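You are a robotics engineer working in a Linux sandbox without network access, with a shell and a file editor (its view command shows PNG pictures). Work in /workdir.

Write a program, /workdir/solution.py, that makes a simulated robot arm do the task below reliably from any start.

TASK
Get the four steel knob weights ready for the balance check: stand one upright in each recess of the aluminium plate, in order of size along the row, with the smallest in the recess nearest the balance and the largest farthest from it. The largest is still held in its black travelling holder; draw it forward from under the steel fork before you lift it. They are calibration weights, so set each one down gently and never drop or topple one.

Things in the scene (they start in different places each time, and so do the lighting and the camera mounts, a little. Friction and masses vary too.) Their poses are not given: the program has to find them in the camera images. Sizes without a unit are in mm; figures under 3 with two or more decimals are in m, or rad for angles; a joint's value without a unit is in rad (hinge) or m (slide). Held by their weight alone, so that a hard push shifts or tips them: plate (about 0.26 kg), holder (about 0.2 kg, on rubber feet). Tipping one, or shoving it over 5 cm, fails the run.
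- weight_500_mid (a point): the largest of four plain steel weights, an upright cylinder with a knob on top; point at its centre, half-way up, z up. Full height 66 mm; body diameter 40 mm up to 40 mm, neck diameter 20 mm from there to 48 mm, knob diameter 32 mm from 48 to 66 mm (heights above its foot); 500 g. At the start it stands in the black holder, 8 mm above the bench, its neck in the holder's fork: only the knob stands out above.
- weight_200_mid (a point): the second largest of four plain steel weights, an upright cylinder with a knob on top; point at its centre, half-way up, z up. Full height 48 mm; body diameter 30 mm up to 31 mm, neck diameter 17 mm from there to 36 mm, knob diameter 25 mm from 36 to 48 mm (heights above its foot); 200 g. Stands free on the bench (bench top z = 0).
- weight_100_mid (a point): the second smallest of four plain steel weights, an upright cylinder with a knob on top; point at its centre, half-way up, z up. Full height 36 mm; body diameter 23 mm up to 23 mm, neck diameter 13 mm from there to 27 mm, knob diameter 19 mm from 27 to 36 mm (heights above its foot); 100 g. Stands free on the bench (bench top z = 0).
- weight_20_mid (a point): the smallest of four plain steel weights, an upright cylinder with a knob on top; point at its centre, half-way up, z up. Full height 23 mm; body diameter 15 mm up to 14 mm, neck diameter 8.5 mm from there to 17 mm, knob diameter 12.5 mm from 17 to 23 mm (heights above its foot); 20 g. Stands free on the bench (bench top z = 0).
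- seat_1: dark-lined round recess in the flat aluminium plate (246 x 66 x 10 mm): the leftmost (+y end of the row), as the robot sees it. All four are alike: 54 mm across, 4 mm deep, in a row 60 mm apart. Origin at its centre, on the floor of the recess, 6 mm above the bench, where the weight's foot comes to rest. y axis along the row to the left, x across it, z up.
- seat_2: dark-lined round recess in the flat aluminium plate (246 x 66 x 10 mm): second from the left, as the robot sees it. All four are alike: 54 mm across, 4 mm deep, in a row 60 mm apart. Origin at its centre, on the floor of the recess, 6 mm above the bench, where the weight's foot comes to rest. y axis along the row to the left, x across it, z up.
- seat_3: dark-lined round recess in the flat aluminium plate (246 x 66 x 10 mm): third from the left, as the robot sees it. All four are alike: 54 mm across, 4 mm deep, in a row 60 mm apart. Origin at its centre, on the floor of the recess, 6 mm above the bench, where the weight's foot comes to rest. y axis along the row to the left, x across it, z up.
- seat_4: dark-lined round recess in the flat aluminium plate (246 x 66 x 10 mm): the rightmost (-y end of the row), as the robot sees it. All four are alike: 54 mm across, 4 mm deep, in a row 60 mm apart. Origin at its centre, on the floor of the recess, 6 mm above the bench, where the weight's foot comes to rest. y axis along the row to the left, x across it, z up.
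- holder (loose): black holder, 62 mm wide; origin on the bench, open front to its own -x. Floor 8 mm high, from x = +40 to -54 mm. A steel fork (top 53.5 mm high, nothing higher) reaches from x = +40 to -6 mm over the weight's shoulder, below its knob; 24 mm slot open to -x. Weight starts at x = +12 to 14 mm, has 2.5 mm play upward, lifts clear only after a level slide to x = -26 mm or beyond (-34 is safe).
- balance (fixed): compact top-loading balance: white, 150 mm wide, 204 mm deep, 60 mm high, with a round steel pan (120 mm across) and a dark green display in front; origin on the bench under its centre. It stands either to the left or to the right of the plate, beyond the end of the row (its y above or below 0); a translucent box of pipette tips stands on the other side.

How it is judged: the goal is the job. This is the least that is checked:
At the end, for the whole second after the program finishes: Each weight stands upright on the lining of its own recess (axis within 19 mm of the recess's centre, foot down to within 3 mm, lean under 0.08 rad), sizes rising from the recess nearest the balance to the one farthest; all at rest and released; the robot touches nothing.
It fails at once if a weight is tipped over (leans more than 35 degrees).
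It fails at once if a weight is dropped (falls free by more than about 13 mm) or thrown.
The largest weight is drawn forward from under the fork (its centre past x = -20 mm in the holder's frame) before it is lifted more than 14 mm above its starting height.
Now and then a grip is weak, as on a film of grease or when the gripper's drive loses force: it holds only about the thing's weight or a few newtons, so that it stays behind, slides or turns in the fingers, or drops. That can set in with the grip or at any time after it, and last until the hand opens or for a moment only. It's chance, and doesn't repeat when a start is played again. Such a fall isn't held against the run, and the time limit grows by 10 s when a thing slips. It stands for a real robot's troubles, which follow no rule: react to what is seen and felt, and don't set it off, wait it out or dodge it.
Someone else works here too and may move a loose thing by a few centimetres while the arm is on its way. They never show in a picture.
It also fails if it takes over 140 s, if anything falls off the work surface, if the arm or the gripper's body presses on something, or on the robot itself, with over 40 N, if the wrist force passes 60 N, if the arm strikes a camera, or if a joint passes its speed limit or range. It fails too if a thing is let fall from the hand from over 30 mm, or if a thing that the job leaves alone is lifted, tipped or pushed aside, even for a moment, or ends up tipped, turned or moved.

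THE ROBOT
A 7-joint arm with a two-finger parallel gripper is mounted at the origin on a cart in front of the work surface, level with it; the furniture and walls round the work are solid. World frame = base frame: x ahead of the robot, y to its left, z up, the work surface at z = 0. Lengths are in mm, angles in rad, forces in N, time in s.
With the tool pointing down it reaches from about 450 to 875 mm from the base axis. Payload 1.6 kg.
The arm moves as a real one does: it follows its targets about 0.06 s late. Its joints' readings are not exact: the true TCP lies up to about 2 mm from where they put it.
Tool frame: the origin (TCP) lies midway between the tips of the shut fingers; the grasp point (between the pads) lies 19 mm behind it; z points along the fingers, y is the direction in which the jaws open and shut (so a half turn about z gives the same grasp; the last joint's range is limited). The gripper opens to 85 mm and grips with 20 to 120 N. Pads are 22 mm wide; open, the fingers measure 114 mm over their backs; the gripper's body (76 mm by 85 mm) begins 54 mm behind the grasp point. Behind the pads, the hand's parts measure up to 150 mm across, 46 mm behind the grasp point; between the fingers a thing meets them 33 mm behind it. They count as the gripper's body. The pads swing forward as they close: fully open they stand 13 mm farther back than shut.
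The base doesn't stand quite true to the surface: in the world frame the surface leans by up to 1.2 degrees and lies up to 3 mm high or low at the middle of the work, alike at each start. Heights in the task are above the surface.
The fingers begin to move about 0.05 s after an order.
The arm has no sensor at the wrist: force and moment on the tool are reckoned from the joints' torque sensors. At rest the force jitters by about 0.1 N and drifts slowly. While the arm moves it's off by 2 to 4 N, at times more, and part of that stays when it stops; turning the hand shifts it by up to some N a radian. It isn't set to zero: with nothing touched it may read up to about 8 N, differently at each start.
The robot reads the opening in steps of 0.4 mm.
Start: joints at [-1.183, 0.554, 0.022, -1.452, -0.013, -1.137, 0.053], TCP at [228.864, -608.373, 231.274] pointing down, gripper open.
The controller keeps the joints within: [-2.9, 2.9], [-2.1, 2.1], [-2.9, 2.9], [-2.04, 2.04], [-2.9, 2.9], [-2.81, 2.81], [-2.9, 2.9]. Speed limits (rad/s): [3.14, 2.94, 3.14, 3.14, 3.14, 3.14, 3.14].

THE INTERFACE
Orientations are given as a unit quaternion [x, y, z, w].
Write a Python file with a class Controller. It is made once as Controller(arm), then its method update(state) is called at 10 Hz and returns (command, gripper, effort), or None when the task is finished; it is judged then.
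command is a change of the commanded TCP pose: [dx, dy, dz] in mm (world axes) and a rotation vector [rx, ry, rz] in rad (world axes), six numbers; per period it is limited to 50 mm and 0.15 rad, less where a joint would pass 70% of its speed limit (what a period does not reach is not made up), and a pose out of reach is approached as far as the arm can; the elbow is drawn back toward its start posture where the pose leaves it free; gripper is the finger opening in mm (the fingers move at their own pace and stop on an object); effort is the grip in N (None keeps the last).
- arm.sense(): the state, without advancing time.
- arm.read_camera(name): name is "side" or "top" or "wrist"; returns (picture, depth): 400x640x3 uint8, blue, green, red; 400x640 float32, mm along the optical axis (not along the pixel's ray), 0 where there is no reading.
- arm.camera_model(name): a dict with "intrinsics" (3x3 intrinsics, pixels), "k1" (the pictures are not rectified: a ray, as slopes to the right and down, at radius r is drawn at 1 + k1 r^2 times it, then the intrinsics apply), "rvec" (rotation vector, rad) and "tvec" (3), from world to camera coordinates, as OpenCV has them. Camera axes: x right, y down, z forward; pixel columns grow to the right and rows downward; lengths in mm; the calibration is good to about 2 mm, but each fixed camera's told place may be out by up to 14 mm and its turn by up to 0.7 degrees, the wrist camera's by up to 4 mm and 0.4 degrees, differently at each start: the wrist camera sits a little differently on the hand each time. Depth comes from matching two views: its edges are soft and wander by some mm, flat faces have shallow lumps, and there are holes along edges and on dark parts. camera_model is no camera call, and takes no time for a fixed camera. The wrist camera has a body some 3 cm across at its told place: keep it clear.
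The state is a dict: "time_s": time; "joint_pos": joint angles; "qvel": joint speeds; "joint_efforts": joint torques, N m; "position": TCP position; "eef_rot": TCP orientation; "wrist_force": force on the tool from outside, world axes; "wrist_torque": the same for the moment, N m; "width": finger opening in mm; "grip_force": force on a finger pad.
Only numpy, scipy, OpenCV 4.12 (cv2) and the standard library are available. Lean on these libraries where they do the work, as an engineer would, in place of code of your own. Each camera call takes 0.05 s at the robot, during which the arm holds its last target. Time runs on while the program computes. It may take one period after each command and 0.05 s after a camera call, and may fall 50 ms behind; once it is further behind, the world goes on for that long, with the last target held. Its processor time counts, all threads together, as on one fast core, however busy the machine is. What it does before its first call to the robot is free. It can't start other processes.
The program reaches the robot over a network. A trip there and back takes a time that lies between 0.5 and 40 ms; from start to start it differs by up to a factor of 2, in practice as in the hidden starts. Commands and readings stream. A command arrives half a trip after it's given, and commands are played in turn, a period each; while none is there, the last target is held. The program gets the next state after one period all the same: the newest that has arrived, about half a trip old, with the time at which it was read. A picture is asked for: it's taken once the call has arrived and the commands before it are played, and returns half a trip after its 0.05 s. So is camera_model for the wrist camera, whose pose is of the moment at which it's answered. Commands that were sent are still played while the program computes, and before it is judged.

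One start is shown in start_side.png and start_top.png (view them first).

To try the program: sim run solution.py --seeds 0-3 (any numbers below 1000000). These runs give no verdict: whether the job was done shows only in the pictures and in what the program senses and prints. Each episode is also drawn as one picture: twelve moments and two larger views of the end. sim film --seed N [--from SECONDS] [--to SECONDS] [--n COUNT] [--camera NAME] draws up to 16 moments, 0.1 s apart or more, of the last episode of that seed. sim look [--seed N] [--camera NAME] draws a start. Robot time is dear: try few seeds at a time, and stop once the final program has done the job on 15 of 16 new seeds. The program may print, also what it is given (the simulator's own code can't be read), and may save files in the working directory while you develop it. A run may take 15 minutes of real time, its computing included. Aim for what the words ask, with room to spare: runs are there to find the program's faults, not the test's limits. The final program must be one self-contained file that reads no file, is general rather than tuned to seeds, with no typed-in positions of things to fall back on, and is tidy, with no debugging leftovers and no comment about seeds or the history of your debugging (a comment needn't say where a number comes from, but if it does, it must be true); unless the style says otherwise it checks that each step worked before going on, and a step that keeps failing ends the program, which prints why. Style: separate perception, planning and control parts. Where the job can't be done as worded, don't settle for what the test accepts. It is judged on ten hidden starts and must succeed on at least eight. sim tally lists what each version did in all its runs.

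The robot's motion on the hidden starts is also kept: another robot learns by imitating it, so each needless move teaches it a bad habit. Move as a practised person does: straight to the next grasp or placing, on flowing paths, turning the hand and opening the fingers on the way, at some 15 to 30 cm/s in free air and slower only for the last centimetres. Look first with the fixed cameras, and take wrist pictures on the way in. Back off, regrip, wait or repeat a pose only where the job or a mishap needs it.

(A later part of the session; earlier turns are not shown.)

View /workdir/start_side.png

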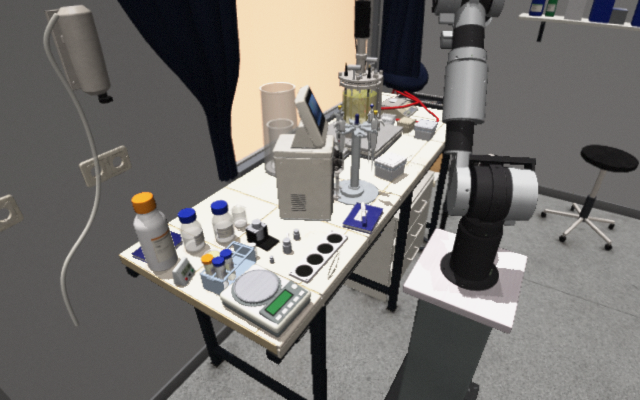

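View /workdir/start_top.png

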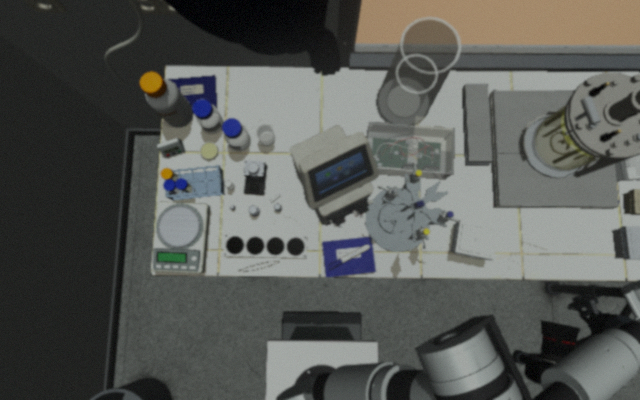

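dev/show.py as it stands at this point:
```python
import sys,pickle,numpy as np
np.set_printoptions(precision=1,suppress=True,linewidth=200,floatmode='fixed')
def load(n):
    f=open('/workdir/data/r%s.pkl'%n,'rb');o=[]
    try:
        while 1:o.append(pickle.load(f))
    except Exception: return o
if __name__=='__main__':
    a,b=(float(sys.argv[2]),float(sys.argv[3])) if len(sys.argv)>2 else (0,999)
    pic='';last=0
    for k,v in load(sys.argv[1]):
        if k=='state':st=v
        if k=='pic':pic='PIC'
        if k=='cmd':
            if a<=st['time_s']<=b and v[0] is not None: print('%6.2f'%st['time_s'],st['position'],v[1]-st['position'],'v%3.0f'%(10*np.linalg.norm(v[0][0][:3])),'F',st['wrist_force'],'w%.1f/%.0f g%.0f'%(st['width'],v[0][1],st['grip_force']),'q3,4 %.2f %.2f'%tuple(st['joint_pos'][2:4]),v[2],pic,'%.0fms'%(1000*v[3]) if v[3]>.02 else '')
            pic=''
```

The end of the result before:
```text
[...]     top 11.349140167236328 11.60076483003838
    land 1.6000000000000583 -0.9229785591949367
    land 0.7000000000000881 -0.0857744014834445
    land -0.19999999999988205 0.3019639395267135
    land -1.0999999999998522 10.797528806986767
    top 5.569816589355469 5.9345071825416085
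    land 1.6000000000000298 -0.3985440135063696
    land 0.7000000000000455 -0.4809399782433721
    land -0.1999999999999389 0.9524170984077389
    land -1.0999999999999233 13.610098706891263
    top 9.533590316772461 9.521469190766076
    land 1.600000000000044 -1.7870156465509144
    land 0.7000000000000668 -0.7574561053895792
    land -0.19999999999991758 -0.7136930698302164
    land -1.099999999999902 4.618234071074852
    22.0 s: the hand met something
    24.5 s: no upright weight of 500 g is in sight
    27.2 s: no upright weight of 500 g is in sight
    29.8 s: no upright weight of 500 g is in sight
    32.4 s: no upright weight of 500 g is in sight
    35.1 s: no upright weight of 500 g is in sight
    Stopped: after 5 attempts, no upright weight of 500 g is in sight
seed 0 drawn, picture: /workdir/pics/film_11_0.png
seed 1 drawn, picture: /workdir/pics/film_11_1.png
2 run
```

```bash
cd /workdir; python3 dev/show.py 1713 6 30; python3 dev/show.py 1712 19.5 23
```

View /workdir/pics/film_11_0.png

View /workdir/pics/film_11_1.png

```text
  6.01 [540.8 206.2  11.7] [-0.4  0.3 -0.8] v  0 F [-1.8 -4.9 -4.1] w13.5/0 g0 q3,4 0.06 -1.72 transfer/grasp/set_jaws/hold  
  6.11 [540.9 206.2  11.8] [-0.4  0.3 -0.9] v  0 F [-1.9 -4.7 -3.6] w10.3/0 g24 q3,4 0.06 -1.72 transfer/grasp/set_jaws/hold  
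  6.21 [540.9 206.2  11.8] [-0.4  0.4  2.0] v 29 F [-1.9 -4.5 -2.1] w10.3/0 g24 q3,4 0.05 -1.71 transfer/carry/follow  72ms
  6.31 [540.8 206.2  11.9] [-0.1  0.5 10.4] v 86 F [-1.9 -4.7 -4.4] w10.3/0 g24 q3,4 0.04 -1.71 transfer/carry/follow  
  6.41 [539.9 205.9  14.3] [-0.2  0.8 17.3] v 92 F [-1.9 -5.7 -5.2] w10.3/0 g24 q3,4 0.04 -1.71 transfer/carry/follow  
  6.51 [539.9 206.0  23.3] [-4.8 -0.1 12.0] v 60 F [-2.5 -5.4 -5.0] w10.3/0 g24 q3,4 0.03 -1.71 transfer/carry/follow  
  6.61 [539.9 206.6  33.6] [-15.4  -1.8   2.5] v107 F [-1.5 -5.1 -4.4] w10.3/0 g24 q3,4 0.03 -1.71 transfer/carry/follow  
  6.71 [534.3 205.6  37.6] [-25.1   1.2  -1.3] v154 F [-0.1 -4.5 -4.3] w10.3/0 g24 q3,4 0.02 -1.72 transfer/carry/follow  
  6.81 [521.1 204.2  36.9] [-26.3   9.3  -0.5] v159 F [-1.5 -5.7 -4.8] w10.3/0 g24 q3,4 0.01 -1.75 transfer/carry/follow  
  6.91 [505.1 206.9  36.8] [-23.0  16.2  -0.4] v159 F [-2.2 -5.9 -3.7] w10.3/0 g24 q3,4 0.00 -1.78 transfer/carry/follow  
  7.01 [491.1 215.2  37.3] [-20.7  18.6  -0.9] v159 F [-1.7 -6.7 -5.1] w10.3/0 g24 q3,4 -0.00 -1.81 transfer/carry/follow  
  7.11 [478.8 226.1  37.2] [-20.1  18.5  -0.9] v159 F [-2.2 -5.4 -4.2] w10.3/0 g24 q3,4 -0.01 -1.82 transfer/carry/follow  
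  7.21 [467.0 237.2  36.8] [-18.6  15.3  -0.6] v129 F [-1.6 -5.4 -5.2] w10.3/0 g24 q3,4 -0.01 -1.83 transfer/carry/follow  
  7.31 [455.5 247.3  36.4] [-12.9   8.8  -2.6] v 73 F [-1.6 -6.1 -4.9] w10.3/0 g24 q3,4 -0.01 -1.84 transfer/carry/follow  
  7.41 [446.2 254.4  36.0] [-5.6  2.9 -6.6] v 51 F [-2.0 -5.5 -4.4] w10.3/0 g24 q3,4 -0.01 -1.84 transfer/carry/follow  
  7.51 [441.9 257.4  34.2] [-0.6  0.7 -7.3] v 27 F [-1.3 -4.3 -3.6] w10.3/0 g24 q3,4 -0.02 -1.85 transfer/land/follow PIC 144ms
  7.69 [440.4 256.6  29.0] [ 1.5  2.0 -4.6] v 27 F [-1.2 -4.7 -4.1] w10.3/0 g24 q3,4 -0.02 -1.85 transfer/land/follow  
  7.79 [441.3 256.7  26.8] [ 0.8  2.1 -5.1] v 27 F [-1.4 -4.3 -4.3] w10.3/0 g24 q3,4 -0.03 -1.85 transfer/land/follow  
  7.89 [442.1 257.3  23.9] [ 0.0  1.5 -4.2] v 20 F [-1.5 -5.2 -3.6] w10.3/0 g24 q3,4 -0.03 -1.84 transfer/land/follow  
  7.99 [442.2 257.7  21.2] [-0.0  1.1 -2.4] v  9 F [-2.1 -5.8 -3.8] w10.3/0 g24 q3,4 -0.04 -1.84 transfer/land  
  8.09 [442.1 257.9  19.4] [ 0.0  0.9 -1.5] v  9 F [-1.5 -4.6 -3.6] w10.3/0 g24 q3,4 -0.04 -1.84 transfer/land  
  8.19 [442.2 258.1  18.8] [-0.1  0.7 -1.8] v  9 F [-1.6 -5.2 -3.5] w10.3/0 g24 q3,4 -0.04 -1.84 transfer/land  
  8.29 [442.3 258.3  18.2] [-0.2  0.5 -2.1] v  9 F [-2.3 -5.5 -3.0] w10.3/0 g24 q3,4 -0.05 -1.84 transfer/land  
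  8.39 [442.4 258.2  17.6] [-0.3  0.6 -1.5] v  0 F [-4.1 -4.9  6.4] w10.3/30 g25 q3,4 -0.05 -1.84 transfer/set_jaws/hold  
  8.49 [442.5 258.3  17.4] [-0.4  0.5 -1.3] v  0 F [-1.9 -5.3 -2.3] w12.5/30 g0 q3,4 -0.05 -1.84 transfer/set_jaws/hold  
  8.59 [442.4 258.5  16.7] [-0.2  0.4  2.6] v 31 F [-2.3 -5.2 -3.5] w27.4/30 g0 q3,4 -0.06 -1.84 transfer/reach/follow  49ms
  8.69 [442.2 258.4  16.7] [ 0.1  0.7 12.0] v 94 F [-2.2 -5.3 -3.8] w30.6/30 g0 q3,4 -0.06 -1.84 transfer/reach/follow  
  8.79 [441.6 257.8  20.0] [ 1.0  1.5 24.4] v157 F [-2.1 -5.4 -5.3] w30.6/30 g0 q3,4 -0.06 -1.84 transfer/reach/follow  
  8.89 [441.7 257.9  31.1] [ 1.8  1.9 31.4] v181 F [-2.5 -5.1 -5.6] w30.6/43 g0 q3,4 -0.06 -1.83 transfer/reach/follow  
  8.99 [442.7 258.8  49.0] [ 4.1  1.7 24.9] v120 F [-2.1 -5.2 -4.2] w33.1/43 g0 q3,4 -0.06 -1.83 transfer/reach/follow  
  9.09 [445.0 260.2  67.6] [ 9.3  1.3 11.8] v 93 F [-2.4 -5.2 -3.9] w43.1/43 g0 q3,4 -0.06 -1.81 transfer/reach/follow  
  9.19 [449.2 262.3  78.7] [19.1  1.1  2.4] v143 F [-2.8 -6.8 -3.0] w43.1/43 g0 q3,4 -0.07 -1.80 transfer/reach/follow  
  9.29 [458.1 263.0  83.0] [30.2  2.9 -2.0] v201 F [-2.1 -6.0 -4.5] w43.1/43 g0 q3,4 -0.07 -1.78 transfer/reach/follow  
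  9.39 [473.5 264.3  83.7] [31.6  3.7 -4.1] v170 F [-4.2 -5.4 -4.3] w43.1/43 g0 q3,4 -0.06 -1.74 transfer/reach/follow  
  9.49 [493.3 266.7  82.2] [21.9  2.5 -7.4] v112 F [-1.9 -4.9 -4.6] w43.1/43 g0 q3,4 -0.06 -1.69 transfer/reach/follow  
  9.59 [508.9 268.0  79.0] [ 11.0   1.7 -10.6] v 80 F [-1.8 -5.1 -3.4] w43.1/43 g0 q3,4 -0.06 -1.65 transfer/reach/follow  
  9.69 [517.1 268.4  73.4] [  2.8   1.3 -12.8] v 78 F [-1.5 -6.0 -4.1] w43.1/43 g0 q3,4 -0.05 -1.63 transfer/reach/follow PIC 126ms
  9.88 [520.1 269.0  66.5] [ -0.1   0.7 -13.9] v 79 F [-2.3 -6.2 -2.5] w43.1/43 g0 q3,4 -0.05 -1.62 transfer/reach/follow  
  9.97 [521.2 270.3  60.6] [ -1.3  -0.7 -15.9] v 79 F [-2.7 -6.2 -2.9] w43.1/43 g0 q3,4 -0.05 -1.62 transfer/reach/follow  
 10.07 [520.5 269.6  51.4] [ -0.7  -0.2 -14.4] v 77 F [-1.8 -4.6 -3.9] w43.1/43 g0 q3,4 -0.05 -1.63 transfer/reach/follow  
 10.18 [520.0 269.0  42.7] [ -0.3   0.3 -10.6] v 49 F [-1.5 -6.2 -4.3] w43.1/43 g0 q3,4 -0.06 -1.63 transfer/reach/follow  
 10.28 [519.8 268.6  35.4] [-0.1  0.6 -5.8] v 26 F [-1.7 -6.7 -4.0] w43.1/43 g0 q3,4 -0.06 -1.63 transfer/reach/follow  
 10.38 [519.7 268.5  31.1] [-0.0  0.7 -2.6] v 11 F [-2.2 -5.0 -3.3] w43.1/43 g0 q3,4 -0.06 -1.63 transfer/reach/follow  
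 10.47 [520.0 268.5  29.4] [-0.4  0.7 -0.9] v  0 F [-1.8 -4.4 -4.0] w43.1/0 g0 q3,4 -0.06 -1.63 transfer/grasp/set_jaws/hold  
 10.57 [520.0 268.6  28.9] [-0.3  0.6 -0.5] v  0 F [-2.4 -4.7 -3.8] w40.6/0 g0 q3,4 -0.06 -1.63 transfer/grasp/set_jaws/hold  
 10.68 [519.8 268.6  29.0] [-0.2  0.6 -0.6] v  0 F [-2.0 -5.0 -3.6] w26.0/0 g0 q3,4 -0.07 -1.63 transfer/grasp/set_jaws/hold  
 10.78 [519.9 268.6  29.3] [-0.2  0.6 -0.8] v  0 F [-2.0 -3.7  2.6] w22.4/0 g54 q3,4 -0.07 -1.63 transfer/grasp/set_jaws/hold  
 10.88 [519.8 268.6  29.3] [-0.1  0.7  2.3] v 31 F [-1.4 -4.0  0.3] w22.4/0 g54 q3,4 -0.07 -1.63 transfer/carry/follow  62ms
 10.97 [519.7 268.6  29.3] [ 0.1  0.8 11.6] v 94 F [-1.3 -4.9 -4.0] w22.4/0 g54 q3,4 -0.07 -1.63 transfer/carry/follow  
 11.07 [518.4 268.0  31.7] [ 0.7  0.3 18.2] v 90 F [-3.0 -5.3 -8.2] w22.4/0 g54 q3,4 -0.07 -1.63 transfer/carry/follow  
 11.18 [518.8 268.2  41.6] [-3.2 -4.6 11.5] v 67 F [-2.3 -5.5 -6.8] w22.4/0 g54 q3,4 -0.07 -1.63 transfer/carry/follow  
 11.28 [519.4 267.7  51.9] [-11.2 -14.4   1.9] v127 F [-2.5 -4.5 -6.4] w22.4/0 g54 q3,4 -0.07 -1.63 transfer/carry/follow  
 11.38 [515.1 261.7  55.2] [-16.6 -22.0  -0.9] v166 F [-1.1 -4.1 -5.3] w22.4/0 g54 q3,4 -0.08 -1.65 transfer/carry/follow  
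 11.47 [505.7 249.8  54.5] [-16.9 -23.6   0.2] v167 F [-1.6 -4.2 -7.3] w22.4/0 g54 q3,4 -0.09 -1.69 transfer/carry/follow  
 11.57 [495.3 236.2  54.8] [-16.2 -23.6   0.3] v167 F [-1.3 -5.0 -6.1] w22.4/0 g54 q3,4 -0.10 -1.72 transfer/carry/follow  
 11.68 [485.5 223.1  55.6] [-16.1 -24.1  -0.1] v167 F [-2.0 -5.6 -6.5] w22.4/0 g54 q3,4 -0.12 -1.76 transfer/carry/follow  
 11.78 [475.9 209.7  56.1] [-16.2 -24.2  -0.1] v167 F [-1.5 -4.1 -6.5] w22.4/0 g54 q3,4 -0.13 -1.79 transfer/carry/follow  
 11.88 [466.2 196.1  56.5] [-16.3 -24.2  -0.1] v167 F [-1.3 -4.7 -5.6] w22.4/0 g54 q3,4 -0.14 -1.83 transfer/carry/follow  
 11.97 [456.6 182.5  56.9] [-16.3 -24.1   0.0] v167 F [-2.9 -5.1 -6.3] w22.4/0 g54 q3,4 -0.15 -1.86 transfer/carry/follow  
 12.07 [446.9 168.9  57.3] [-15.0 -22.1  -0.2] v142 F [-2.2 -3.9 -5.7] w22.4/0 g54 q3,4 -0.17 -1.89 transfer/carry/follow  
 12.18 [437.5 155.5  57.8] [-10.0 -15.1  -2.6] v 80 F [-3.3 -4.5 -7.5] w22.4/0 g54 q3,4 -0.18 -1.93 transfer/carry/follow  
 12.28 [430.1 144.9  58.0] [-4.2 -6.6 -7.5] v 53 F [-4.6 -4.1 -5.6] w22.4/0 g54 q3,4 -0.19 -1.95 transfer/carry/follow  
 12.38 [427.1 139.9  55.8] [-0.9 -0.7 -7.7] v 26 F [-3.5 -4.8 -4.3] w22.4/0 g54 q3,4 -0.19 -1.97 transfer/land/follow PIC 114ms
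 12.56 [425.9 138.2  50.2] [ 0.4  1.7 -4.7] v 26 F [-2.2 -4.2 -5.5] w22.4/0 g54 q3,4 -0.19 -1.97 transfer/land/follow  
 12.66 [426.1 138.3  48.0] [ 0.2  1.8 -5.1] v 26 F [-2.0 -4.4 -5.5] w22.4/0 g54 q3,4 -0.19 -1.97 transfer/land/follow  
 12.76 [426.2 138.6  45.2] [ 0.2  1.5 -4.3] v 20 F [-2.4 -3.9 -5.1] w22.4/0 g54 q3,4 -0.19 -1.97 transfer/land/follow  
 12.86 [426.3 139.2  42.6] [ 0.0  0.9 -2.6] v  9 F [-2.4 -5.0 -5.4] w22.4/0 g54 q3,4 -0.19 -1.97 transfer/land  
 12.96 [426.5 139.5  40.8] [-0.2  0.6 -1.7] v  9 F [-2.4 -5.6 -5.3] w22.4/0 g54 q3,4 -0.19 -1.97 transfer/land  
 13.06 [426.8 139.6  40.1] [-0.5  0.4 -1.9] v  9 F [-2.0 -5.3 -5.2] w22.4/0 g54 q3,4 -0.19 -1.97 transfer/land  
 13.16 [427.0 139.7  39.5] [-0.7  0.3 -2.2] v  9 F [-2.4 -5.0 -5.2] w22.4/0 g54 q3,4 -0.19 -1.97 transfer/land  
 13.26 [427.2 139.9  38.6] [-0.9  0.1 -2.2] v  9 F [-3.0 -5.5 -5.8] w22.4/0 g54 q3,4 -0.19 -1.97 transfer/land  
 13.36 [427.2 139.8  38.1] [-0.9  0.2 -1.7] v  0 F [-2.6 -3.8 13.6] w22.4/43 g56 q3,4 -0.19 -1.97 transfer/set_jaws/hold  
 13.46 [427.2 139.8  37.9] [-0.9  0.2 -1.5] v  0 F [-4.0 -6.1 -0.7] w24.9/43 g2 q3,4 -0.19 -1.97 transfer/set_jaws/hold  
 13.56 [427.0 139.7  37.2] [-0.6  0.3  2.3] v 31 F [-3.6 -4.8 -3.5] w39.5/43 g0 q3,4 -0.19 -1.97 transfer/reach/follow  51ms
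 13.66 [426.8 139.6  37.1] [ 0.0  0.7 11.6] v 92 F [-2.7 -5.2 -4.0] w43.1/43 g0 q3,4 -0.19 -1.97 transfer/reach/follow  
 13.76 [425.2 138.7  40.2] [ 3.8  1.6 21.1] v129 F [-2.4 -4.6 -6.0] w43.1/43 g0 q3,4 -0.19 -1.97 transfer/reach/follow  
 13.86 [425.6 139.3  50.4] [ 9.2  0.6 17.9] v 91 F [-3.4 -4.4 -4.2] w43.1/37 g0 q3,4 -0.19 -1.97 transfer/reach/follow  
 13.96 [430.0 141.0  64.0] [16.3 -2.1  7.3] v120 F [-4.7 -4.0 -3.2] w40.6/37 g0 q3,4 -0.19 -1.95 transfer/reach/follow  
 14.06 [438.3 140.6  71.7] [26.2 -3.4 -0.2] v181 F [-4.9 -3.5 -4.2] w37.0/37 g0 q3,4 -0.19 -1.94 transfer/reach/follow  
 14.16 [451.9 138.4  74.3] [36.4 -3.4 -3.1] v239 F [-4.2 -4.9 -3.5] w37.0/37 g0 q3,4 -0.19 -1.90 transfer/reach/follow  
 14.26 [471.2 136.4  73.8] [39.5 -3.5 -3.0] v226 F [-4.7 -4.2 -4.2] w37.0/37 g0 q3,4 -0.18 -1.86 transfer/reach/follow  
 14.36 [495.2 134.0  72.8] [31.9 -2.5 -3.4] v165 F [-3.1 -4.4 -3.8] w37.0/37 g0 q3,4 -0.18 -1.81 transfer/reach/follow  
 14.46 [516.7 131.3  71.4] [20.2 -0.9 -6.8] v109 F [-2.7 -5.1 -4.5] w37.0/37 g0 q3,4 -0.17 -1.75 transfer/reach/follow  
 14.56 [531.5 129.5  69.0] [ 10.1   0.4 -10.6] v 78 F [-3.2 -5.1 -4.6] w37.0/37 g0 q3,4 -0.16 -1.72 transfer/reach/follow  
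 14.66 [539.2 128.6  63.9] [  1.8   1.4 -14.0] v 86 F [-2.2 -4.1 -4.4] w37.0/37 g0 q3,4 -0.16 -1.70 transfer/reach/follow PIC 113ms
 14.84 [542.0 128.9  56.7] [ -1.6   1.2 -15.5] v 87 F [-3.0 -4.8 -2.9] w37.0/37 g0 q3,4 -0.15 -1.70 transfer/reach/follow  
 14.94 [542.4 129.5  49.8] [ -2.3   0.5 -17.3] v 87 F [-2.6 -4.3 -3.6] w37.0/37 g0 q3,4 -0.15 -1.70 transfer/reach/follow  
 15.04 [540.9 129.5  39.9] [ -0.8   0.3 -13.5] v 62 F [-3.6 -5.1 -3.3] w37.0/37 g0 q3,4 -0.15 -1.71 transfer/reach/follow  
 15.14 [540.0 129.6  30.7] [ 0.0  0.1 -7.6] v 32 F [-3.9 -4.8 -4.1] w37.0/37 g0 q3,4 -0.15 -1.71 transfer/reach/follow  
 15.24 [539.6 129.8  24.8] [ 0.4 -0.0 -3.0] v 13 F [-2.4 -4.7 -3.8] w37.0/37 g0 q3,4 -0.15 -1.71 transfer/reach/follow  
 15.34 [539.7 129.9  22.5] [ 0.3 -0.2 -0.7] v  0 F [-2.8 -4.9 -4.1] w37.0/0 g0 q3,4 -0.15 -1.71 transfer/grasp/set_jaws/hold  
 15.44 [540.0 129.7  22.2] [-0.1  0.0 -0.3] v  0 F [-3.1 -5.1 -4.2] w34.5/0 g0 q3,4 -0.15 -1.71 transfer/grasp/set_jaws/hold  
 15.54 [540.0 129.5  22.1] [-0.1  0.3 -0.2] v  0 F [-3.3 -5.3 -4.2] w19.9/0 g0 q3,4 -0.15 -1.71 transfer/grasp/set_jaws/hold  
 15.64 [540.2 129.4  22.2] [-0.2  0.3 -0.3] v  0 F [-3.4 -4.4  0.5] w16.7/0 g39 q3,4 -0.15 -1.71 transfer/grasp/set_jaws/hold  
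 15.74 [540.3 129.4  22.2] [-0.3  0.4  2.8] v 31 F [-3.7 -4.4  1.3] w16.7/0 g39 q3,4 -0.14 -1.71 transfer/carry/follow  65ms
 15.84 [540.3 129.4  22.4] [-0.2  0.6 11.8] v 92 F [-2.9 -5.0 -5.5] w16.7/0 g39 q3,4 -0.14 -1.71 transfer/carry/follow  
 15.94 [539.2 129.2  25.8] [-0.3  1.9 17.0] v 88 F [-2.1 -3.7 -6.4] w16.7/0 g39 q3,4 -0.14 -1.71 transfer/carry/follow  
 16.04 [538.6 129.0  35.5] [-4.7  5.3 10.4] v 67 F [-2.6 -5.6 -5.7] w16.7/0 g39 q3,4 -0.14 -1.71 transfer/carry/follow  
 16.14 [538.9 130.3  45.1] [-15.6  10.6   1.1] v125 F [-2.3 -5.5 -4.8] w16.7/0 g39 q3,4 -0.14 -1.71 transfer/carry/follow  
 16.24 [533.4 134.6  48.1] [-24.0  15.1  -1.8] v165 F [-1.5 -5.4 -3.9] w16.7/0 g39 q3,4 -0.14 -1.72 transfer/carry/follow  
 16.34 [520.1 142.3  46.8] [-24.7  16.3  -0.5] v166 F [-2.1 -6.0 -4.5] w16.7/0 g39 q3,4 -0.14 -1.75 transfer/carry/follow  
 16.44 [505.0 151.7  46.2] [-23.7  15.7   0.1] v166 F [-1.7 -4.6 -5.3] w16.7/0 g39 q3,4 -0.15 -1.77 transfer/carry/follow  
 16.54 [491.0 161.2  46.6] [-23.7  15.0  -0.2] v166 F [-1.7 -3.9 -4.7] w16.7/0 g39 q3,4 -0.15 -1.80 transfer/carry/follow  
 16.64 [477.2 170.0  46.8] [-23.9  15.0  -0.4] v166 F [-3.0 -4.0 -5.3] w16.7/0 g39 q3,4 -0.15 -1.82 transfer/carry/follow  
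 16.74 [463.2 178.7  46.9] [-21.8  13.8  -0.5] v140 F [-2.5 -4.3 -5.2] w16.7/0 g39 q3,4 -0.15 -1.84 transfer/carry/follow  
 16.84 [449.7 187.2  46.9] [-14.7   9.3  -2.7] v 79 F [-2.3 -4.6 -4.1] w16.7/0 g39 q3,4 -0.15 -1.86 transfer/carry/follow  
 16.94 [439.2 194.0  46.7] [-6.3  3.7 -7.2] v 53 F [-3.3 -5.2 -5.7] w16.7/0 g39 q3,4 -0.15 -1.88 transfer/carry/follow  
 17.04 [434.5 197.3  44.5] [ 0.1  1.3 -7.0] v 28 F [-3.1 -4.1 -3.3] w16.7/0 g39 q3,4 -0.15 -1.89 transfer/land/follow PIC 107ms
 17.23 [432.8 196.9  39.3] [ 3.3  2.3 -4.2] v 28 F [-3.4 -5.2 -4.8] w16.7/0 g39 q3,4 -0.15 -1.89 transfer/land/follow  
 17.32 [434.5 197.9  37.5] [ 2.2  1.7 -5.0] v 28 F [-3.0 -5.3 -5.1] w16.7/0 g39 q3,4 -0.15 -1.88 transfer/land/follow  
 17.43 [436.1 198.9  34.8] [ 0.8  0.8 -4.5] v 22 F [-3.1 -5.6 -4.7] w16.7/0 g39 q3,4 -0.15 -1.88 transfer/land/follow  
 17.52 [436.6 199.1  31.9] [ 0.3  0.6 -2.5] v  9 F [-3.7 -5.8 -5.8] w16.7/0 g39 q3,4 -0.15 -1.88 transfer/land  
 17.62 [436.7 199.0  30.0] [ 0.2  0.6 -1.5] v  9 F [-3.9 -5.1 -6.5] w16.7/0 g39 q3,4 -0.15 -1.88 transfer/land  
 17.73 [436.9 199.2  29.3] [-0.0  0.4 -1.8] v  9 F [-4.0 -4.4 -5.9] w16.7/0 g39 q3,4 -0.15 -1.88 transfer/land  
 17.82 [437.1 199.4  28.8] [-0.3  0.2 -2.1] v  9 F [-4.0 -4.1 -5.1] w16.7/0 g39 q3,4 -0.15 -1.88 transfer/land  
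 17.93 [437.2 199.5  27.9] [-0.4  0.1 -1.3] v  0 F [-3.5 -4.3 -0.9] w16.7/37 g40 q3,4 -0.15 -1.88 transfer/set_jaws/hold  
 18.02 [437.3 199.3  27.7] [-0.5  0.3 -1.0] v  0 F [-2.6 -4.5 -2.1] w18.9/37 g1 q3,4 -0.15 -1.88 transfer/set_jaws/hold  
 18.12 [437.5 199.4  27.3] [-0.6  0.2  2.4] v 30 F [-2.6 -4.1 -3.5] w33.5/37 g0 q3,4 -0.15 -1.88 transfer/reach/follow  63ms
 18.23 [437.4 199.4  27.3] [-0.4  0.4 11.4] v 91 F [-2.6 -4.4 -4.3] w37.0/37 g0 q3,4 -0.15 -1.88 transfer/reach/follow  
 18.32 [436.2 198.5  30.4] [ 1.1  1.7 23.4] v151 F [-2.6 -6.1 -5.1] w37.0/37 g0 q3,4 -0.15 -1.88 transfer/reach/follow  
 18.43 [435.8 198.4  40.9] [ 1.8  2.1 33.4] v205 F [-3.3 -4.7 -4.8] w37.0/50 g0 q3,4 -0.15 -1.88 transfer/reach/follow  
 18.52 [436.9 199.3  58.3] [ 1.7  1.7 33.1] v171 F [-2.6 -4.6 -4.2] w39.5/50 g0 q3,4 -0.15 -1.87 transfer/reach/follow  
 18.62 [438.5 199.4  79.4] [ 3.9  2.2 22.4] v111 F [-3.4 -3.1 -5.1] w49.8/50 g0 q3,4 -0.15 -1.87 transfer/reach/follow  
 18.73 [440.7 199.6  96.7] [ 9.5  2.9 10.2] v 93 F [-3.7 -5.2 -4.7] w49.8/50 g0 q3,4 -0.14 -1.86 transfer/reach/follow  
 18.82 [445.0 201.7 106.2] [19.5  2.4  2.1] v145 F [-3.8 -4.9 -4.1] w49.8/50 g0 q3,4 -0.14 -1.85 transfer/reach/follow  
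 18.93 [454.0 203.4 110.1] [29.8  2.9 -2.0] v195 F [-2.9 -5.4 -4.0] w49.8/50 g0 q3,4 -0.13 -1.84 transfer/reach/follow  
 19.02 [469.5 204.9 111.3] [33.1  3.4 -3.6] v188 F [-1.9 -5.6 -3.7] w49.8/50 g0 q3,4 -0.12 -1.82 transfer/reach/follow  
 19.12 [488.8 206.9 110.5] [32.0  3.4 -3.1] v183 F [-2.4 -6.1 -4.1] w49.8/50 g0 q3,4 -0.10 -1.80 transfer/reach/follow  
 19.23 [507.2 208.7 109.6] [32.1  3.6 -2.6] v186 F [-1.1 -5.8 -4.3] w49.8/50 g0 q3,4 -0.08 -1.78 transfer/reach/follow  
 19.32 [525.4 210.6 109.4] [33.6  3.8 -2.7] v198 F [-1.5 -6.6 -4.2] w49.8/50 g0 q3,4 -0.06 -1.76 transfer/reach/follow  
 19.43 [544.1 212.7 109.2] [37.6  4.2 -3.0] v229 F [-0.6 -6.2 -4.0] w49.8/50 g0 q3,4 -0.04 -1.74 transfer/reach/follow  
 19.52 [564.4 215.1 109.2] [42.2  4.6 -3.3] v251 F [-0.8 -6.5 -4.2] w49.8/50 g0 q3,4 -0.02 -1.72 transfer/reach/follow  
 19.62 [587.7 217.7 109.1] [41.1  4.4 -3.8] v223 F [-0.4 -6.4 -3.7] w49.8/50 g0 q3,4 -0.00 -1.69 transfer/reach/follow  
 19.73 [612.6 220.5 108.9] [32.4  3.3 -5.1] v163 F [ 1.2 -5.9 -3.3] w49.8/50 g0 q3,4 0.02 -1.65 transfer/reach/follow  
 19.82 [633.9 222.4 107.9] [20.7  2.3 -8.8] v108 F [ 1.2 -6.5 -4.8] w49.8/50 g0 q3,4 0.03 -1.60 transfer/reach/follow  
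 19.93 [649.1 223.5 105.4] [ 10.1   1.7 -12.5] v 78 F [ 1.6 -6.6 -3.1] w49.8/50 g0 q3,4 0.03 -1.56 transfer/reach/follow  
 20.02 [656.6 225.3  99.2] [  3.4  -1.2 -14.2] v 79 F [ 2.5 -5.6 -3.6] w49.8/50 g0 q3,4 0.03 -1.54 transfer/reach/follow PIC 131ms
 20.20 [659.6 224.0  91.1] [  1.1  -0.8 -14.0] v 80 F [ 1.2 -6.0 -3.4] w49.8/50 g0 q3,4 0.02 -1.53 transfer/reach/follow  
 20.30 [661.7 223.4  85.9] [ -0.8  -0.7 -16.8] v 80 F [ 1.3 -5.9 -2.5] w49.8/50 g0 q3,4 0.02 -1.53 transfer/reach/follow  
 20.40 [661.8 222.1  76.6] [ -1.0   0.4 -15.4] v 79 F [ 1.8 -6.4 -2.9] w49.8/50 g0 q3,4 0.01 -1.53 transfer/reach/follow  
 20.50 [661.2 221.8  67.3] [ -0.5   0.6 -11.1] v 51 F [ 1.8 -6.4 -3.9] w49.8/50 g0 q3,4 0.00 -1.53 transfer/reach/follow  
 20.60 [660.7 221.9  59.5] [-0.0  0.5 -6.1] v 27 F [ 1.8 -5.8 -3.5] w49.8/50 g0 q3,4 -0.01 -1.53 transfer/reach/follow  
 20.70 [660.5 221.9  54.9] [ 0.1  0.5 -2.6] v 11 F [ 1.7 -5.9 -4.1] w49.8/50 g0 q3,4 -0.01 -1.54 transfer/reach/follow  
 20.80 [660.4 221.8  52.9] [ 0.2  0.5 -0.6] v  0 F [ 1.2 -5.9 -3.2] w49.8/0 g0 q3,4 -0.02 -1.54 transfer/grasp/set_jaws/hold  
 20.90 [660.1 221.6  52.3] [ 0.5  0.8 -0.0] v  0 F [ 1.0 -6.2 -3.6] w47.7/0 g0 q3,4 -0.02 -1.54 transfer/grasp/set_jaws/hold  
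 21.00 [660.5 221.9  52.7] [ 0.2  0.5 -0.4] v  0 F [ 2.8 -4.4 -1.2] w33.1/0 g1 q3,4 -0.03 -1.53 transfer/grasp/set_jaws/hold  
 21.10 [660.8 221.9  53.3] [-0.2  0.5 -1.0] v  0 F [ 1.5 -6.0 -2.1] w28.8/0 g79 q3,4 -0.03 -1.53 transfer/grasp/set_jaws/hold  
 21.20 [660.9 221.9  53.2] [-0.2  0.5  0.1] v 10 F [ 0.6 -5.6 -0.2] w28.8/0 g79 q3,4 -0.04 -1.53 transfer/grasp/follow  
 21.30 [660.8 221.9  53.2] [-4.1 -0.1  0.2] v 40 F [ 1.1 -5.6 -2.6] w28.8/0 g79 q3,4 -0.04 -1.53 transfer/carry/follow  56ms
 21.40 [660.4 222.0  53.3] [-13.6  -1.5   0.3] v100 F [ 3.6 -5.8 -1.3] w28.8/0 g79 q3,4 -0.04 -1.53 transfer/carry/follow  
 21.50 [656.8 221.3  53.3] [-25.0  -3.0   0.6] v152 F [ 6.8 -4.8  2.2] w28.8/0 g80 q3,4 -0.05 -1.54 transfer/carry/follow  
 21.60 [644.9 219.3  53.4] [-24.8  -2.6   1.1] v118 F [ 5.4 -6.0  0.3] w28.8/0 g80 q3,4 -0.06 -1.57 transfer/carry/follow  
 21.70 [628.8 217.1  53.6] [-14.0  -1.0   4.4] v 64 F [ 1.5 -6.8 -6.6] w28.8/0 g79 q3,4 -0.08 -1.62 transfer/carry/follow  
 21.80 [616.6 215.8  54.4] [-3.9 -0.5 11.6] v 82 F [ 0.7 -6.3 -9.4] w28.8/0 g79 q3,4 -0.09 -1.65 transfer/carry/follow  
 21.90 [612.9 215.9  58.7] [-4.2 -3.7 11.0] v 63 F [  1.6  -6.3 -10.0] w28.8/0 g79 q3,4 -0.09 -1.65 transfer/carry/follow  
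 22.00 [612.3 215.1  66.6] [-12.4 -10.3   3.9] v115 F [ 2.2 -5.5 -9.0] w28.8/0 g79 q3,4 -0.09 -1.66 transfer/carry/follow  
 22.10 [607.4 210.4  70.7] [-19.5 -16.2   0.2] v161 F [ 2.4 -5.7 -8.5] w28.8/0 g79 q3,4 -0.10 -1.67 transfer/carry/follow  
 22.20 [596.6 201.3  70.9] [-20.5 -18.4   0.5] v164 F [ 1.3 -4.9 -9.9] w28.8/0 g79 q3,4 -0.12 -1.70 transfer/carry/follow  
 22.30 [584.0 189.7  71.5] [-19.2 -18.2   0.4] v160 F [ 1.7 -7.0 -8.9] w28.8/0 g79 q3,4 -0.14 -1.73 transfer/carry/follow  
 22.40 [572.9 178.8  72.3] [-18.0 -17.3  -0.1] v141 F [ 0.3 -5.3 -8.7] w28.8/0 g79 q3,4 -0.17 -1.75 transfer/carry/follow  
 22.50 [562.0 167.8  72.8] [-16.1 -15.6  -0.2] v129 F [ 1.0 -6.2 -9.3] w28.8/0 g79 q3,4 -0.19 -1.76 transfer/carry/follow  
 22.60 [552.7 158.3  73.8] [-15.6 -14.7  -0.9] v124 F [-0.4 -5.5 -9.0] w28.8/0 g79 q3,4 -0.22 -1.76 transfer/carry/follow  
 22.70 [543.9 149.5  74.3] [-15.7 -14.3  -1.1] v122 F [ 0.6 -5.7 -9.9] w28.8/0 g79 q3,4 -0.24 -1.76 transfer/carry/follow  
 22.80 [535.2 141.0  74.5] [-16.1 -14.0  -1.0] v123 F [-0.7 -3.8 -9.0] w28.8/0 g79 q3,4 -0.26 -1.76 transfer/carry/follow  
 22.90 [526.3 132.7  74.7] [-17.1 -13.9  -0.9] v129 F [-1.0 -5.4 -8.8] w28.8/0 g79 q3,4 -0.27 -1.77 transfer/carry/follow  
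 23.00 [516.9 125.3  75.0] [-18.8 -15.0  -0.8] v140 F [-2.1 -5.6 -7.7] w28.8/0 g79 q3,4 -0.29 -1.77 transfer/carry/follow  
 23.10 [506.6 117.5  74.7] [-21.7 -15.9  -0.1] v159 F [-2.0 -3.9 -8.9] w28.8/0 g79 q3,4 -0.31 -1.78 transfer/carry/follow  
 23.20 [494.8 108.9  74.4] [-24.3 -15.1   0.6] v163 F [-3.0 -3.5 -8.2] w28.8/0 g79 q3,4 -0.32 -1.79 transfer/carry/follow  
 23.30 [481.3 100.0  74.7] [-25.8 -12.6   0.7] v163 F [-1.5 -3.7 -8.4] w28.8/0 g79 q3,4 -0.34 -1.81 transfer/carry/follow  
 23.40 [466.4  91.8  75.3] [-24.0  -8.6   0.3] v137 F [-2.2 -3.6 -9.2] w28.8/0 g79 q3,4 -0.35 -1.84 transfer/carry/follow  
 23.50 [451.7  84.7  75.8] [-16.4  -3.5  -2.3] v 77 F [-3.6 -4.5 -9.5] w28.8/0 g79 q3,4 -0.36 -1.87 transfer/carry/follow  
 23.60 [439.8  81.1  76.0] [-6.9 -0.6 -7.1] v 52 F [-3.9 -4.9 -9.6] w28.8/0 g79 q3,4 -0.37 -1.90 transfer/carry/follow  
 23.70 [434.6  80.5  73.8] [-5.8  0.2 -1.3] v 55 F [-4.7 -3.6 -8.0] w28.8/0 g79 q3,4 -0.37 -1.92 transfer/carry/follow PIC 152ms
 23.88 [432.6  79.7  69.7] [-7.7  1.1  2.9] v 39 F [-2.3 -4.0 -8.9] w28.8/0 g79 q3,4 -0.37 -1.92 transfer/carry/follow  
 23.98 [427.6  81.1  71.9] [-5.3 -0.2 -1.2] v 31 F [-3.8 -3.3 -9.0] w28.8/0 g79 q3,4 -0.37 -1.93 transfer/carry/follow  
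 24.07 [423.3  81.7  72.8] [-2.8 -0.9 -5.9] v 42 F [ -3.3  -3.5 -10.0] w28.8/0 g79 q3,4 -0.38 -1.92 transfer/carry/follow  
 24.18 [421.7  81.8  70.7] [-1.2  0.3 -6.7] v 32 F [-3.3 -3.4 -8.0] w28.8/0 g79 q3,4 -0.39 -1.91 transfer/land/follow PIC 100ms
 24.35 [419.6  80.8  66.4] [ 0.8  1.8 -5.5] v 32 F [-3.2 -3.5 -8.2] w28.8/0 g79 q3,4 -0.40 -1.91 transfer/land/follow  
 24.45 [420.3  81.5  64.4] [ 0.1  1.1 -6.0] v 25 F [-4.7 -3.4 -8.5] w28.8/0 g79 q3,4 -0.40 -1.91 transfer/land/follow  
 24.55 [420.7  82.4  61.1] [-0.4  0.2 -3.6] v  9 F [-4.3 -1.1 -8.6] w28.8/0 g79 q3,4 -0.39 -1.91 transfer/land  
 24.65 [421.1  82.5  58.6] [-0.8  0.1 -2.0] v  9 F [-4.7 -2.0 -8.1] w28.8/0 g79 q3,4 -0.39 -1.91 transfer/land  
 24.75 [421.0  82.3  57.7] [-0.7  0.3 -2.0] v  9 F [-5.5 -1.9 -8.3] w28.8/0 g79 q3,4 -0.39 -1.91 transfer/land  
 24.85 [420.9  82.2  57.0] [-0.6  0.4 -2.2] v  9 F [-4.8 -2.3 -8.3] w28.8/0 g79 q3,4 -0.39 -1.91 transfer/land  
 24.95 [420.8  82.2  56.0] [-0.5  0.4 -2.2] v  9 F [-4.6 -2.3 -8.6] w28.8/0 g79 q3,4 -0.39 -1.92 transfer/land  
 25.05 [420.6  81.9  55.4] [-0.3  0.6 -1.6] v  0 F [-4.2 -3.4  7.7] w28.8/50 g81 q3,4 -0.39 -1.92 transfer/set_jaws/hold  
 25.15 [420.6  81.9  55.2] [-0.3  0.7 -1.3] v  0 F [-4.8 -2.0 -7.3] w31.3/50 g11 q3,4 -0.39 -1.92 transfer/set_jaws/hold  
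 25.25 [420.8  82.0  54.7] [-0.5  0.6 -0.8] v  0 F [-4.3 -2.8 -4.2] w45.9/50 g0 q3,4 -0.39 -1.92 transfer/set_jaws/hold  
 25.35 [420.6  81.9  54.5] [-0.2  0.7  2.2] v 28 F [-4.4 -2.3 -4.3] w49.8/50 g0 q3,4 -0.39 -1.92 withdraw/follow  
 25.45 [420.6  82.0  54.5] [-0.1  0.8 10.5] v 83 F [-3.7 -2.4 -4.4] w49.8/50 g0 q3,4 -0.39 -1.92 withdraw/follow  
 25.55 [418.9  82.0  57.0] [ 1.8  1.0 21.7] v138 F [-4.5 -3.0 -4.8] w49.8/50 g0 q3,4 -0.39 -1.92 withdraw/follow  
 25.65 [419.0  81.8  66.9] [ 2.0  1.7 30.0] v181 F [-3.7 -2.5 -5.5] w49.8/50 g0 q3,4 -0.40 -1.91 withdraw/follow  
 25.75 [420.2  82.1  83.1] [ 1.1  1.6 29.5] v157 F [-4.3 -2.8 -4.3] w49.8/50 g0 q3,4 -0.41 -1.90 withdraw/follow  
 25.85 [421.1  82.9 101.7] [ 0.3  1.1 21.1] v102 F [-4.6 -2.8 -4.6] w49.8/50 g0 q3,4 -0.42 -1.89 withdraw/follow  
 25.95 [421.9  83.5 117.1] [-0.4  0.6 11.3] v 55 F [-3.2 -3.7 -2.9] w49.8/50 g0 q3,4 -0.42 -1.88 withdraw/follow  
 26.05 [422.0  83.8 126.0] [-0.4  0.4  5.2] v 29 F [-3.9 -2.4 -3.6] w49.8/50 g0 q3,4 -0.43 -1.87 withdraw/follow  
 26.15 [421.7  83.8 130.0] [-0.1  0.4  2.5] v 12 F [-4.0 -3.4 -5.0] w49.8/50 g0 q3,4 -0.43 -1.87 withdraw/follow  
 19.58 [632.1 202.9 104.2] [ 9.4  0.2 -8.4] v 77 F [-1.5  2.7 -1.9] w49.8/50 g0 q3,4 -0.04 -1.37 transfer/reach/follow  
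 19.68 [639.2 201.8  98.9] [  3.1   0.9 -11.3] v 81 F [-2.8  2.6 -1.5] w49.8/50 g0 q3,4 -0.04 -1.35 transfer/reach/follow PIC 143ms
 19.86 [642.0 202.1  93.3] [  1.1   0.2 -13.8] v 83 F [-1.7  1.9 -2.7] w49.8/50 g0 q3,4 -0.04 -1.35 transfer/reach/follow  
 19.96 [643.7 203.1  87.2] [ -0.3  -1.0 -16.0] v 82 F [-1.7  3.7 -1.4] w49.8/50 g0 q3,4 -0.04 -1.35 transfer/reach/follow  
 20.06 [643.5 203.1  77.5] [ -0.2  -1.3 -14.5] v 82 F [-2.9  3.4 -2.4] w49.8/50 g0 q3,4 -0.04 -1.35 transfer/reach/follow  
 20.16 [643.2 202.7  68.2] [  0.1  -1.0 -10.6] v 54 F [-1.1  3.9 -2.0] w49.8/50 g0 q3,4 -0.04 -1.36 transfer/reach/follow  
 20.26 [643.0 201.8  60.6] [ 0.2 -0.1 -5.8] v 29 F [-1.5  2.9 -3.4] w49.8/50 g0 q3,4 -0.04 -1.36 transfer/reach/follow  
 20.36 [643.0 201.3  56.1] [ 0.2  0.4 -2.5] v 12 F [-2.3  4.1 -3.0] w49.8/50 g0 q3,4 -0.04 -1.36 transfer/reach/follow  
 20.46 [643.3 201.0  54.3] [-0.1  0.6 -0.8] v  0 F [-1.0  3.2 -2.6] w49.8/0 g0 q3,4 -0.04 -1.36 transfer/grasp/set_jaws/hold  
 20.56 [643.6 200.8  54.1] [-0.4  0.8 -0.5] v  0 F [-1.0  2.8 -2.0] w46.3/0 g0 q3,4 -0.04 -1.36 transfer/grasp/set_jaws/hold  
 20.66 [643.7 200.6  54.1] [-0.4  1.1 -0.5] v  0 F [-0.9  2.5 -1.0] w31.7/0 g1 q3,4 -0.04 -1.36 transfer/grasp/set_jaws/hold  
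 20.76 [643.8 200.6  54.6] [-0.5  1.0 -1.0] v  0 F [-3.6  4.5  8.1] w28.8/0 g78 q3,4 -0.04 -1.36 transfer/grasp/set_jaws/hold  
 20.86 [643.7 200.6  54.5] [-0.5  1.0  0.0] v 10 F [-3.4  4.6  6.7] w28.8/0 g78 q3,4 -0.04 -1.36 transfer/grasp/follow  
 20.96 [643.7 200.6  54.5] [-4.5  1.2  0.1] v 40 F [-3.1  4.8  5.6] w28.8/0 g78 q3,4 -0.04 -1.36 transfer/carry/follow  68ms
 21.06 [643.4 200.6  54.6] [-14.2   1.6   0.1] v100 F [1.1 2.8 3.3] w28.8/0 g79 q3,4 -0.04 -1.36 transfer/carry/follow  
 21.16 [638.4 199.8  54.6] [-24.4   2.9   0.2] v152 F [4.2 3.9 4.2] w28.8/0 g79 q3,4 -0.05 -1.38 transfer/carry/follow  
 21.26 [626.1 199.8  54.7] [-23.9   3.4   0.8] v117 F [2.0 4.5 2.3] w28.8/0 g79 q3,4 -0.06 -1.42 transfer/carry/follow  
 21.36 [609.9 200.8  55.0] [-12.9   2.6   4.1] v 64 F [-2.3  2.4 -6.1] w28.8/0 g79 q3,4 -0.06 -1.46 transfer/carry/follow  
 21.46 [598.5 202.1  56.1] [-3.7  0.9 10.9] v 82 F [-3.2  4.0 -7.3] w28.8/0 g79 q3,4 -0.07 -1.49 transfer/carry/follow  
 21.56 [595.5 202.9  60.7] [-5.2 -2.6  9.9] v 64 F [-0.2  3.5 -8.0] w28.8/0 g79 q3,4 -0.07 -1.50 transfer/carry/follow  
 21.66 [594.3 202.0  68.2] [-13.8  -7.9   3.2] v116 F [-0.7  3.9 -7.1] w28.8/0 g79 q3,4 -0.07 -1.50 transfer/carry/follow  
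 21.76 [588.0 197.7  71.4] [-21.2 -12.1   0.4] v162 F [ 1.3  4.1 -6.8] w28.8/0 g79 q3,4 -0.07 -1.52 transfer/carry/follow  
 21.86 [576.1 190.2  71.4] [-23.2 -13.4   0.7] v164 F [-1.4  4.0 -7.1] w28.8/0 g79 q3,4 -0.08 -1.56 transfer/carry/follow  
 21.96 [561.7 181.2  71.9] [-8.8 -4.4  0.2] v  0 F [-2.0  3.6 -8.4] w28.8/0 g79 q3,4 -0.09 -1.61 recover/hold  
 22.06 [550.9 174.1  73.7] [ 2.0  2.8 -1.6] v  0 F [-3.8  1.6 -6.9] w28.8/0 g79 q3,4 -0.10 -1.64 recover/hold  
 22.16 [553.3 175.3  74.1] [-0.4  1.6 -2.0] v  0 F [-0.8  3.5 -7.2] w28.8/50 g79 q3,4 -0.10 -1.63 recover/set_jaws/hold  
 22.26 [553.5 175.5  73.0] [-0.6  1.3 -0.9] v  0 F [-1.6  2.9 -2.7] w32.4/50 g0 q3,4 -0.10 -1.63 recover/set_jaws/hold  
 22.36 [553.7 175.7  72.8] [-0.8  1.2  2.2] v 30 F [-1.3  3.1 -1.7] w47.0/50 g0 q3,4 -0.10 -1.63 recover/follow  
 22.46 [553.4 175.8  73.1] [-0.4  1.3 11.0] v 89 F [-1.4  2.6 -2.4] w49.8/50 g0 q3,4 -0.10 -1.63 recover/follow  
 22.56 [552.7 175.7  76.7] [ 0.5  1.6 18.4] v111 F [-1.7  3.1 -2.7] w49.8/50 g0 q3,4 -0.10 -1.63 recover/follow  
 22.66 [553.0 176.3  87.0] [ 0.3  1.2 14.2] v 61 F [-1.2  3.3 -3.1] w49.8/50 g0 q3,4 -0.10 -1.62 recover/follow  
 22.76 [554.1 177.1  98.8] [-0.8  0.5  5.5] v 31 F [-0.6  2.4 -1.9] w49.8/50 g0 q3,4 -0.10 -1.62 recover/follow  
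 22.86 [554.3 177.3 104.7] [-1.0  0.3  0.9] v 13 F [-0.9  3.9 -1.8] w49.8/50 g0 q3,4 -0.10 -1.62 recover/follow  
 22.96 [553.7 177.3 106.1] [-0.4  0.4  4.0] v 45 F [-1.1  4.4 -2.1] w49.8/50 g0 q3,4 -0.10 -1.62 search/follow PIC 134ms
```

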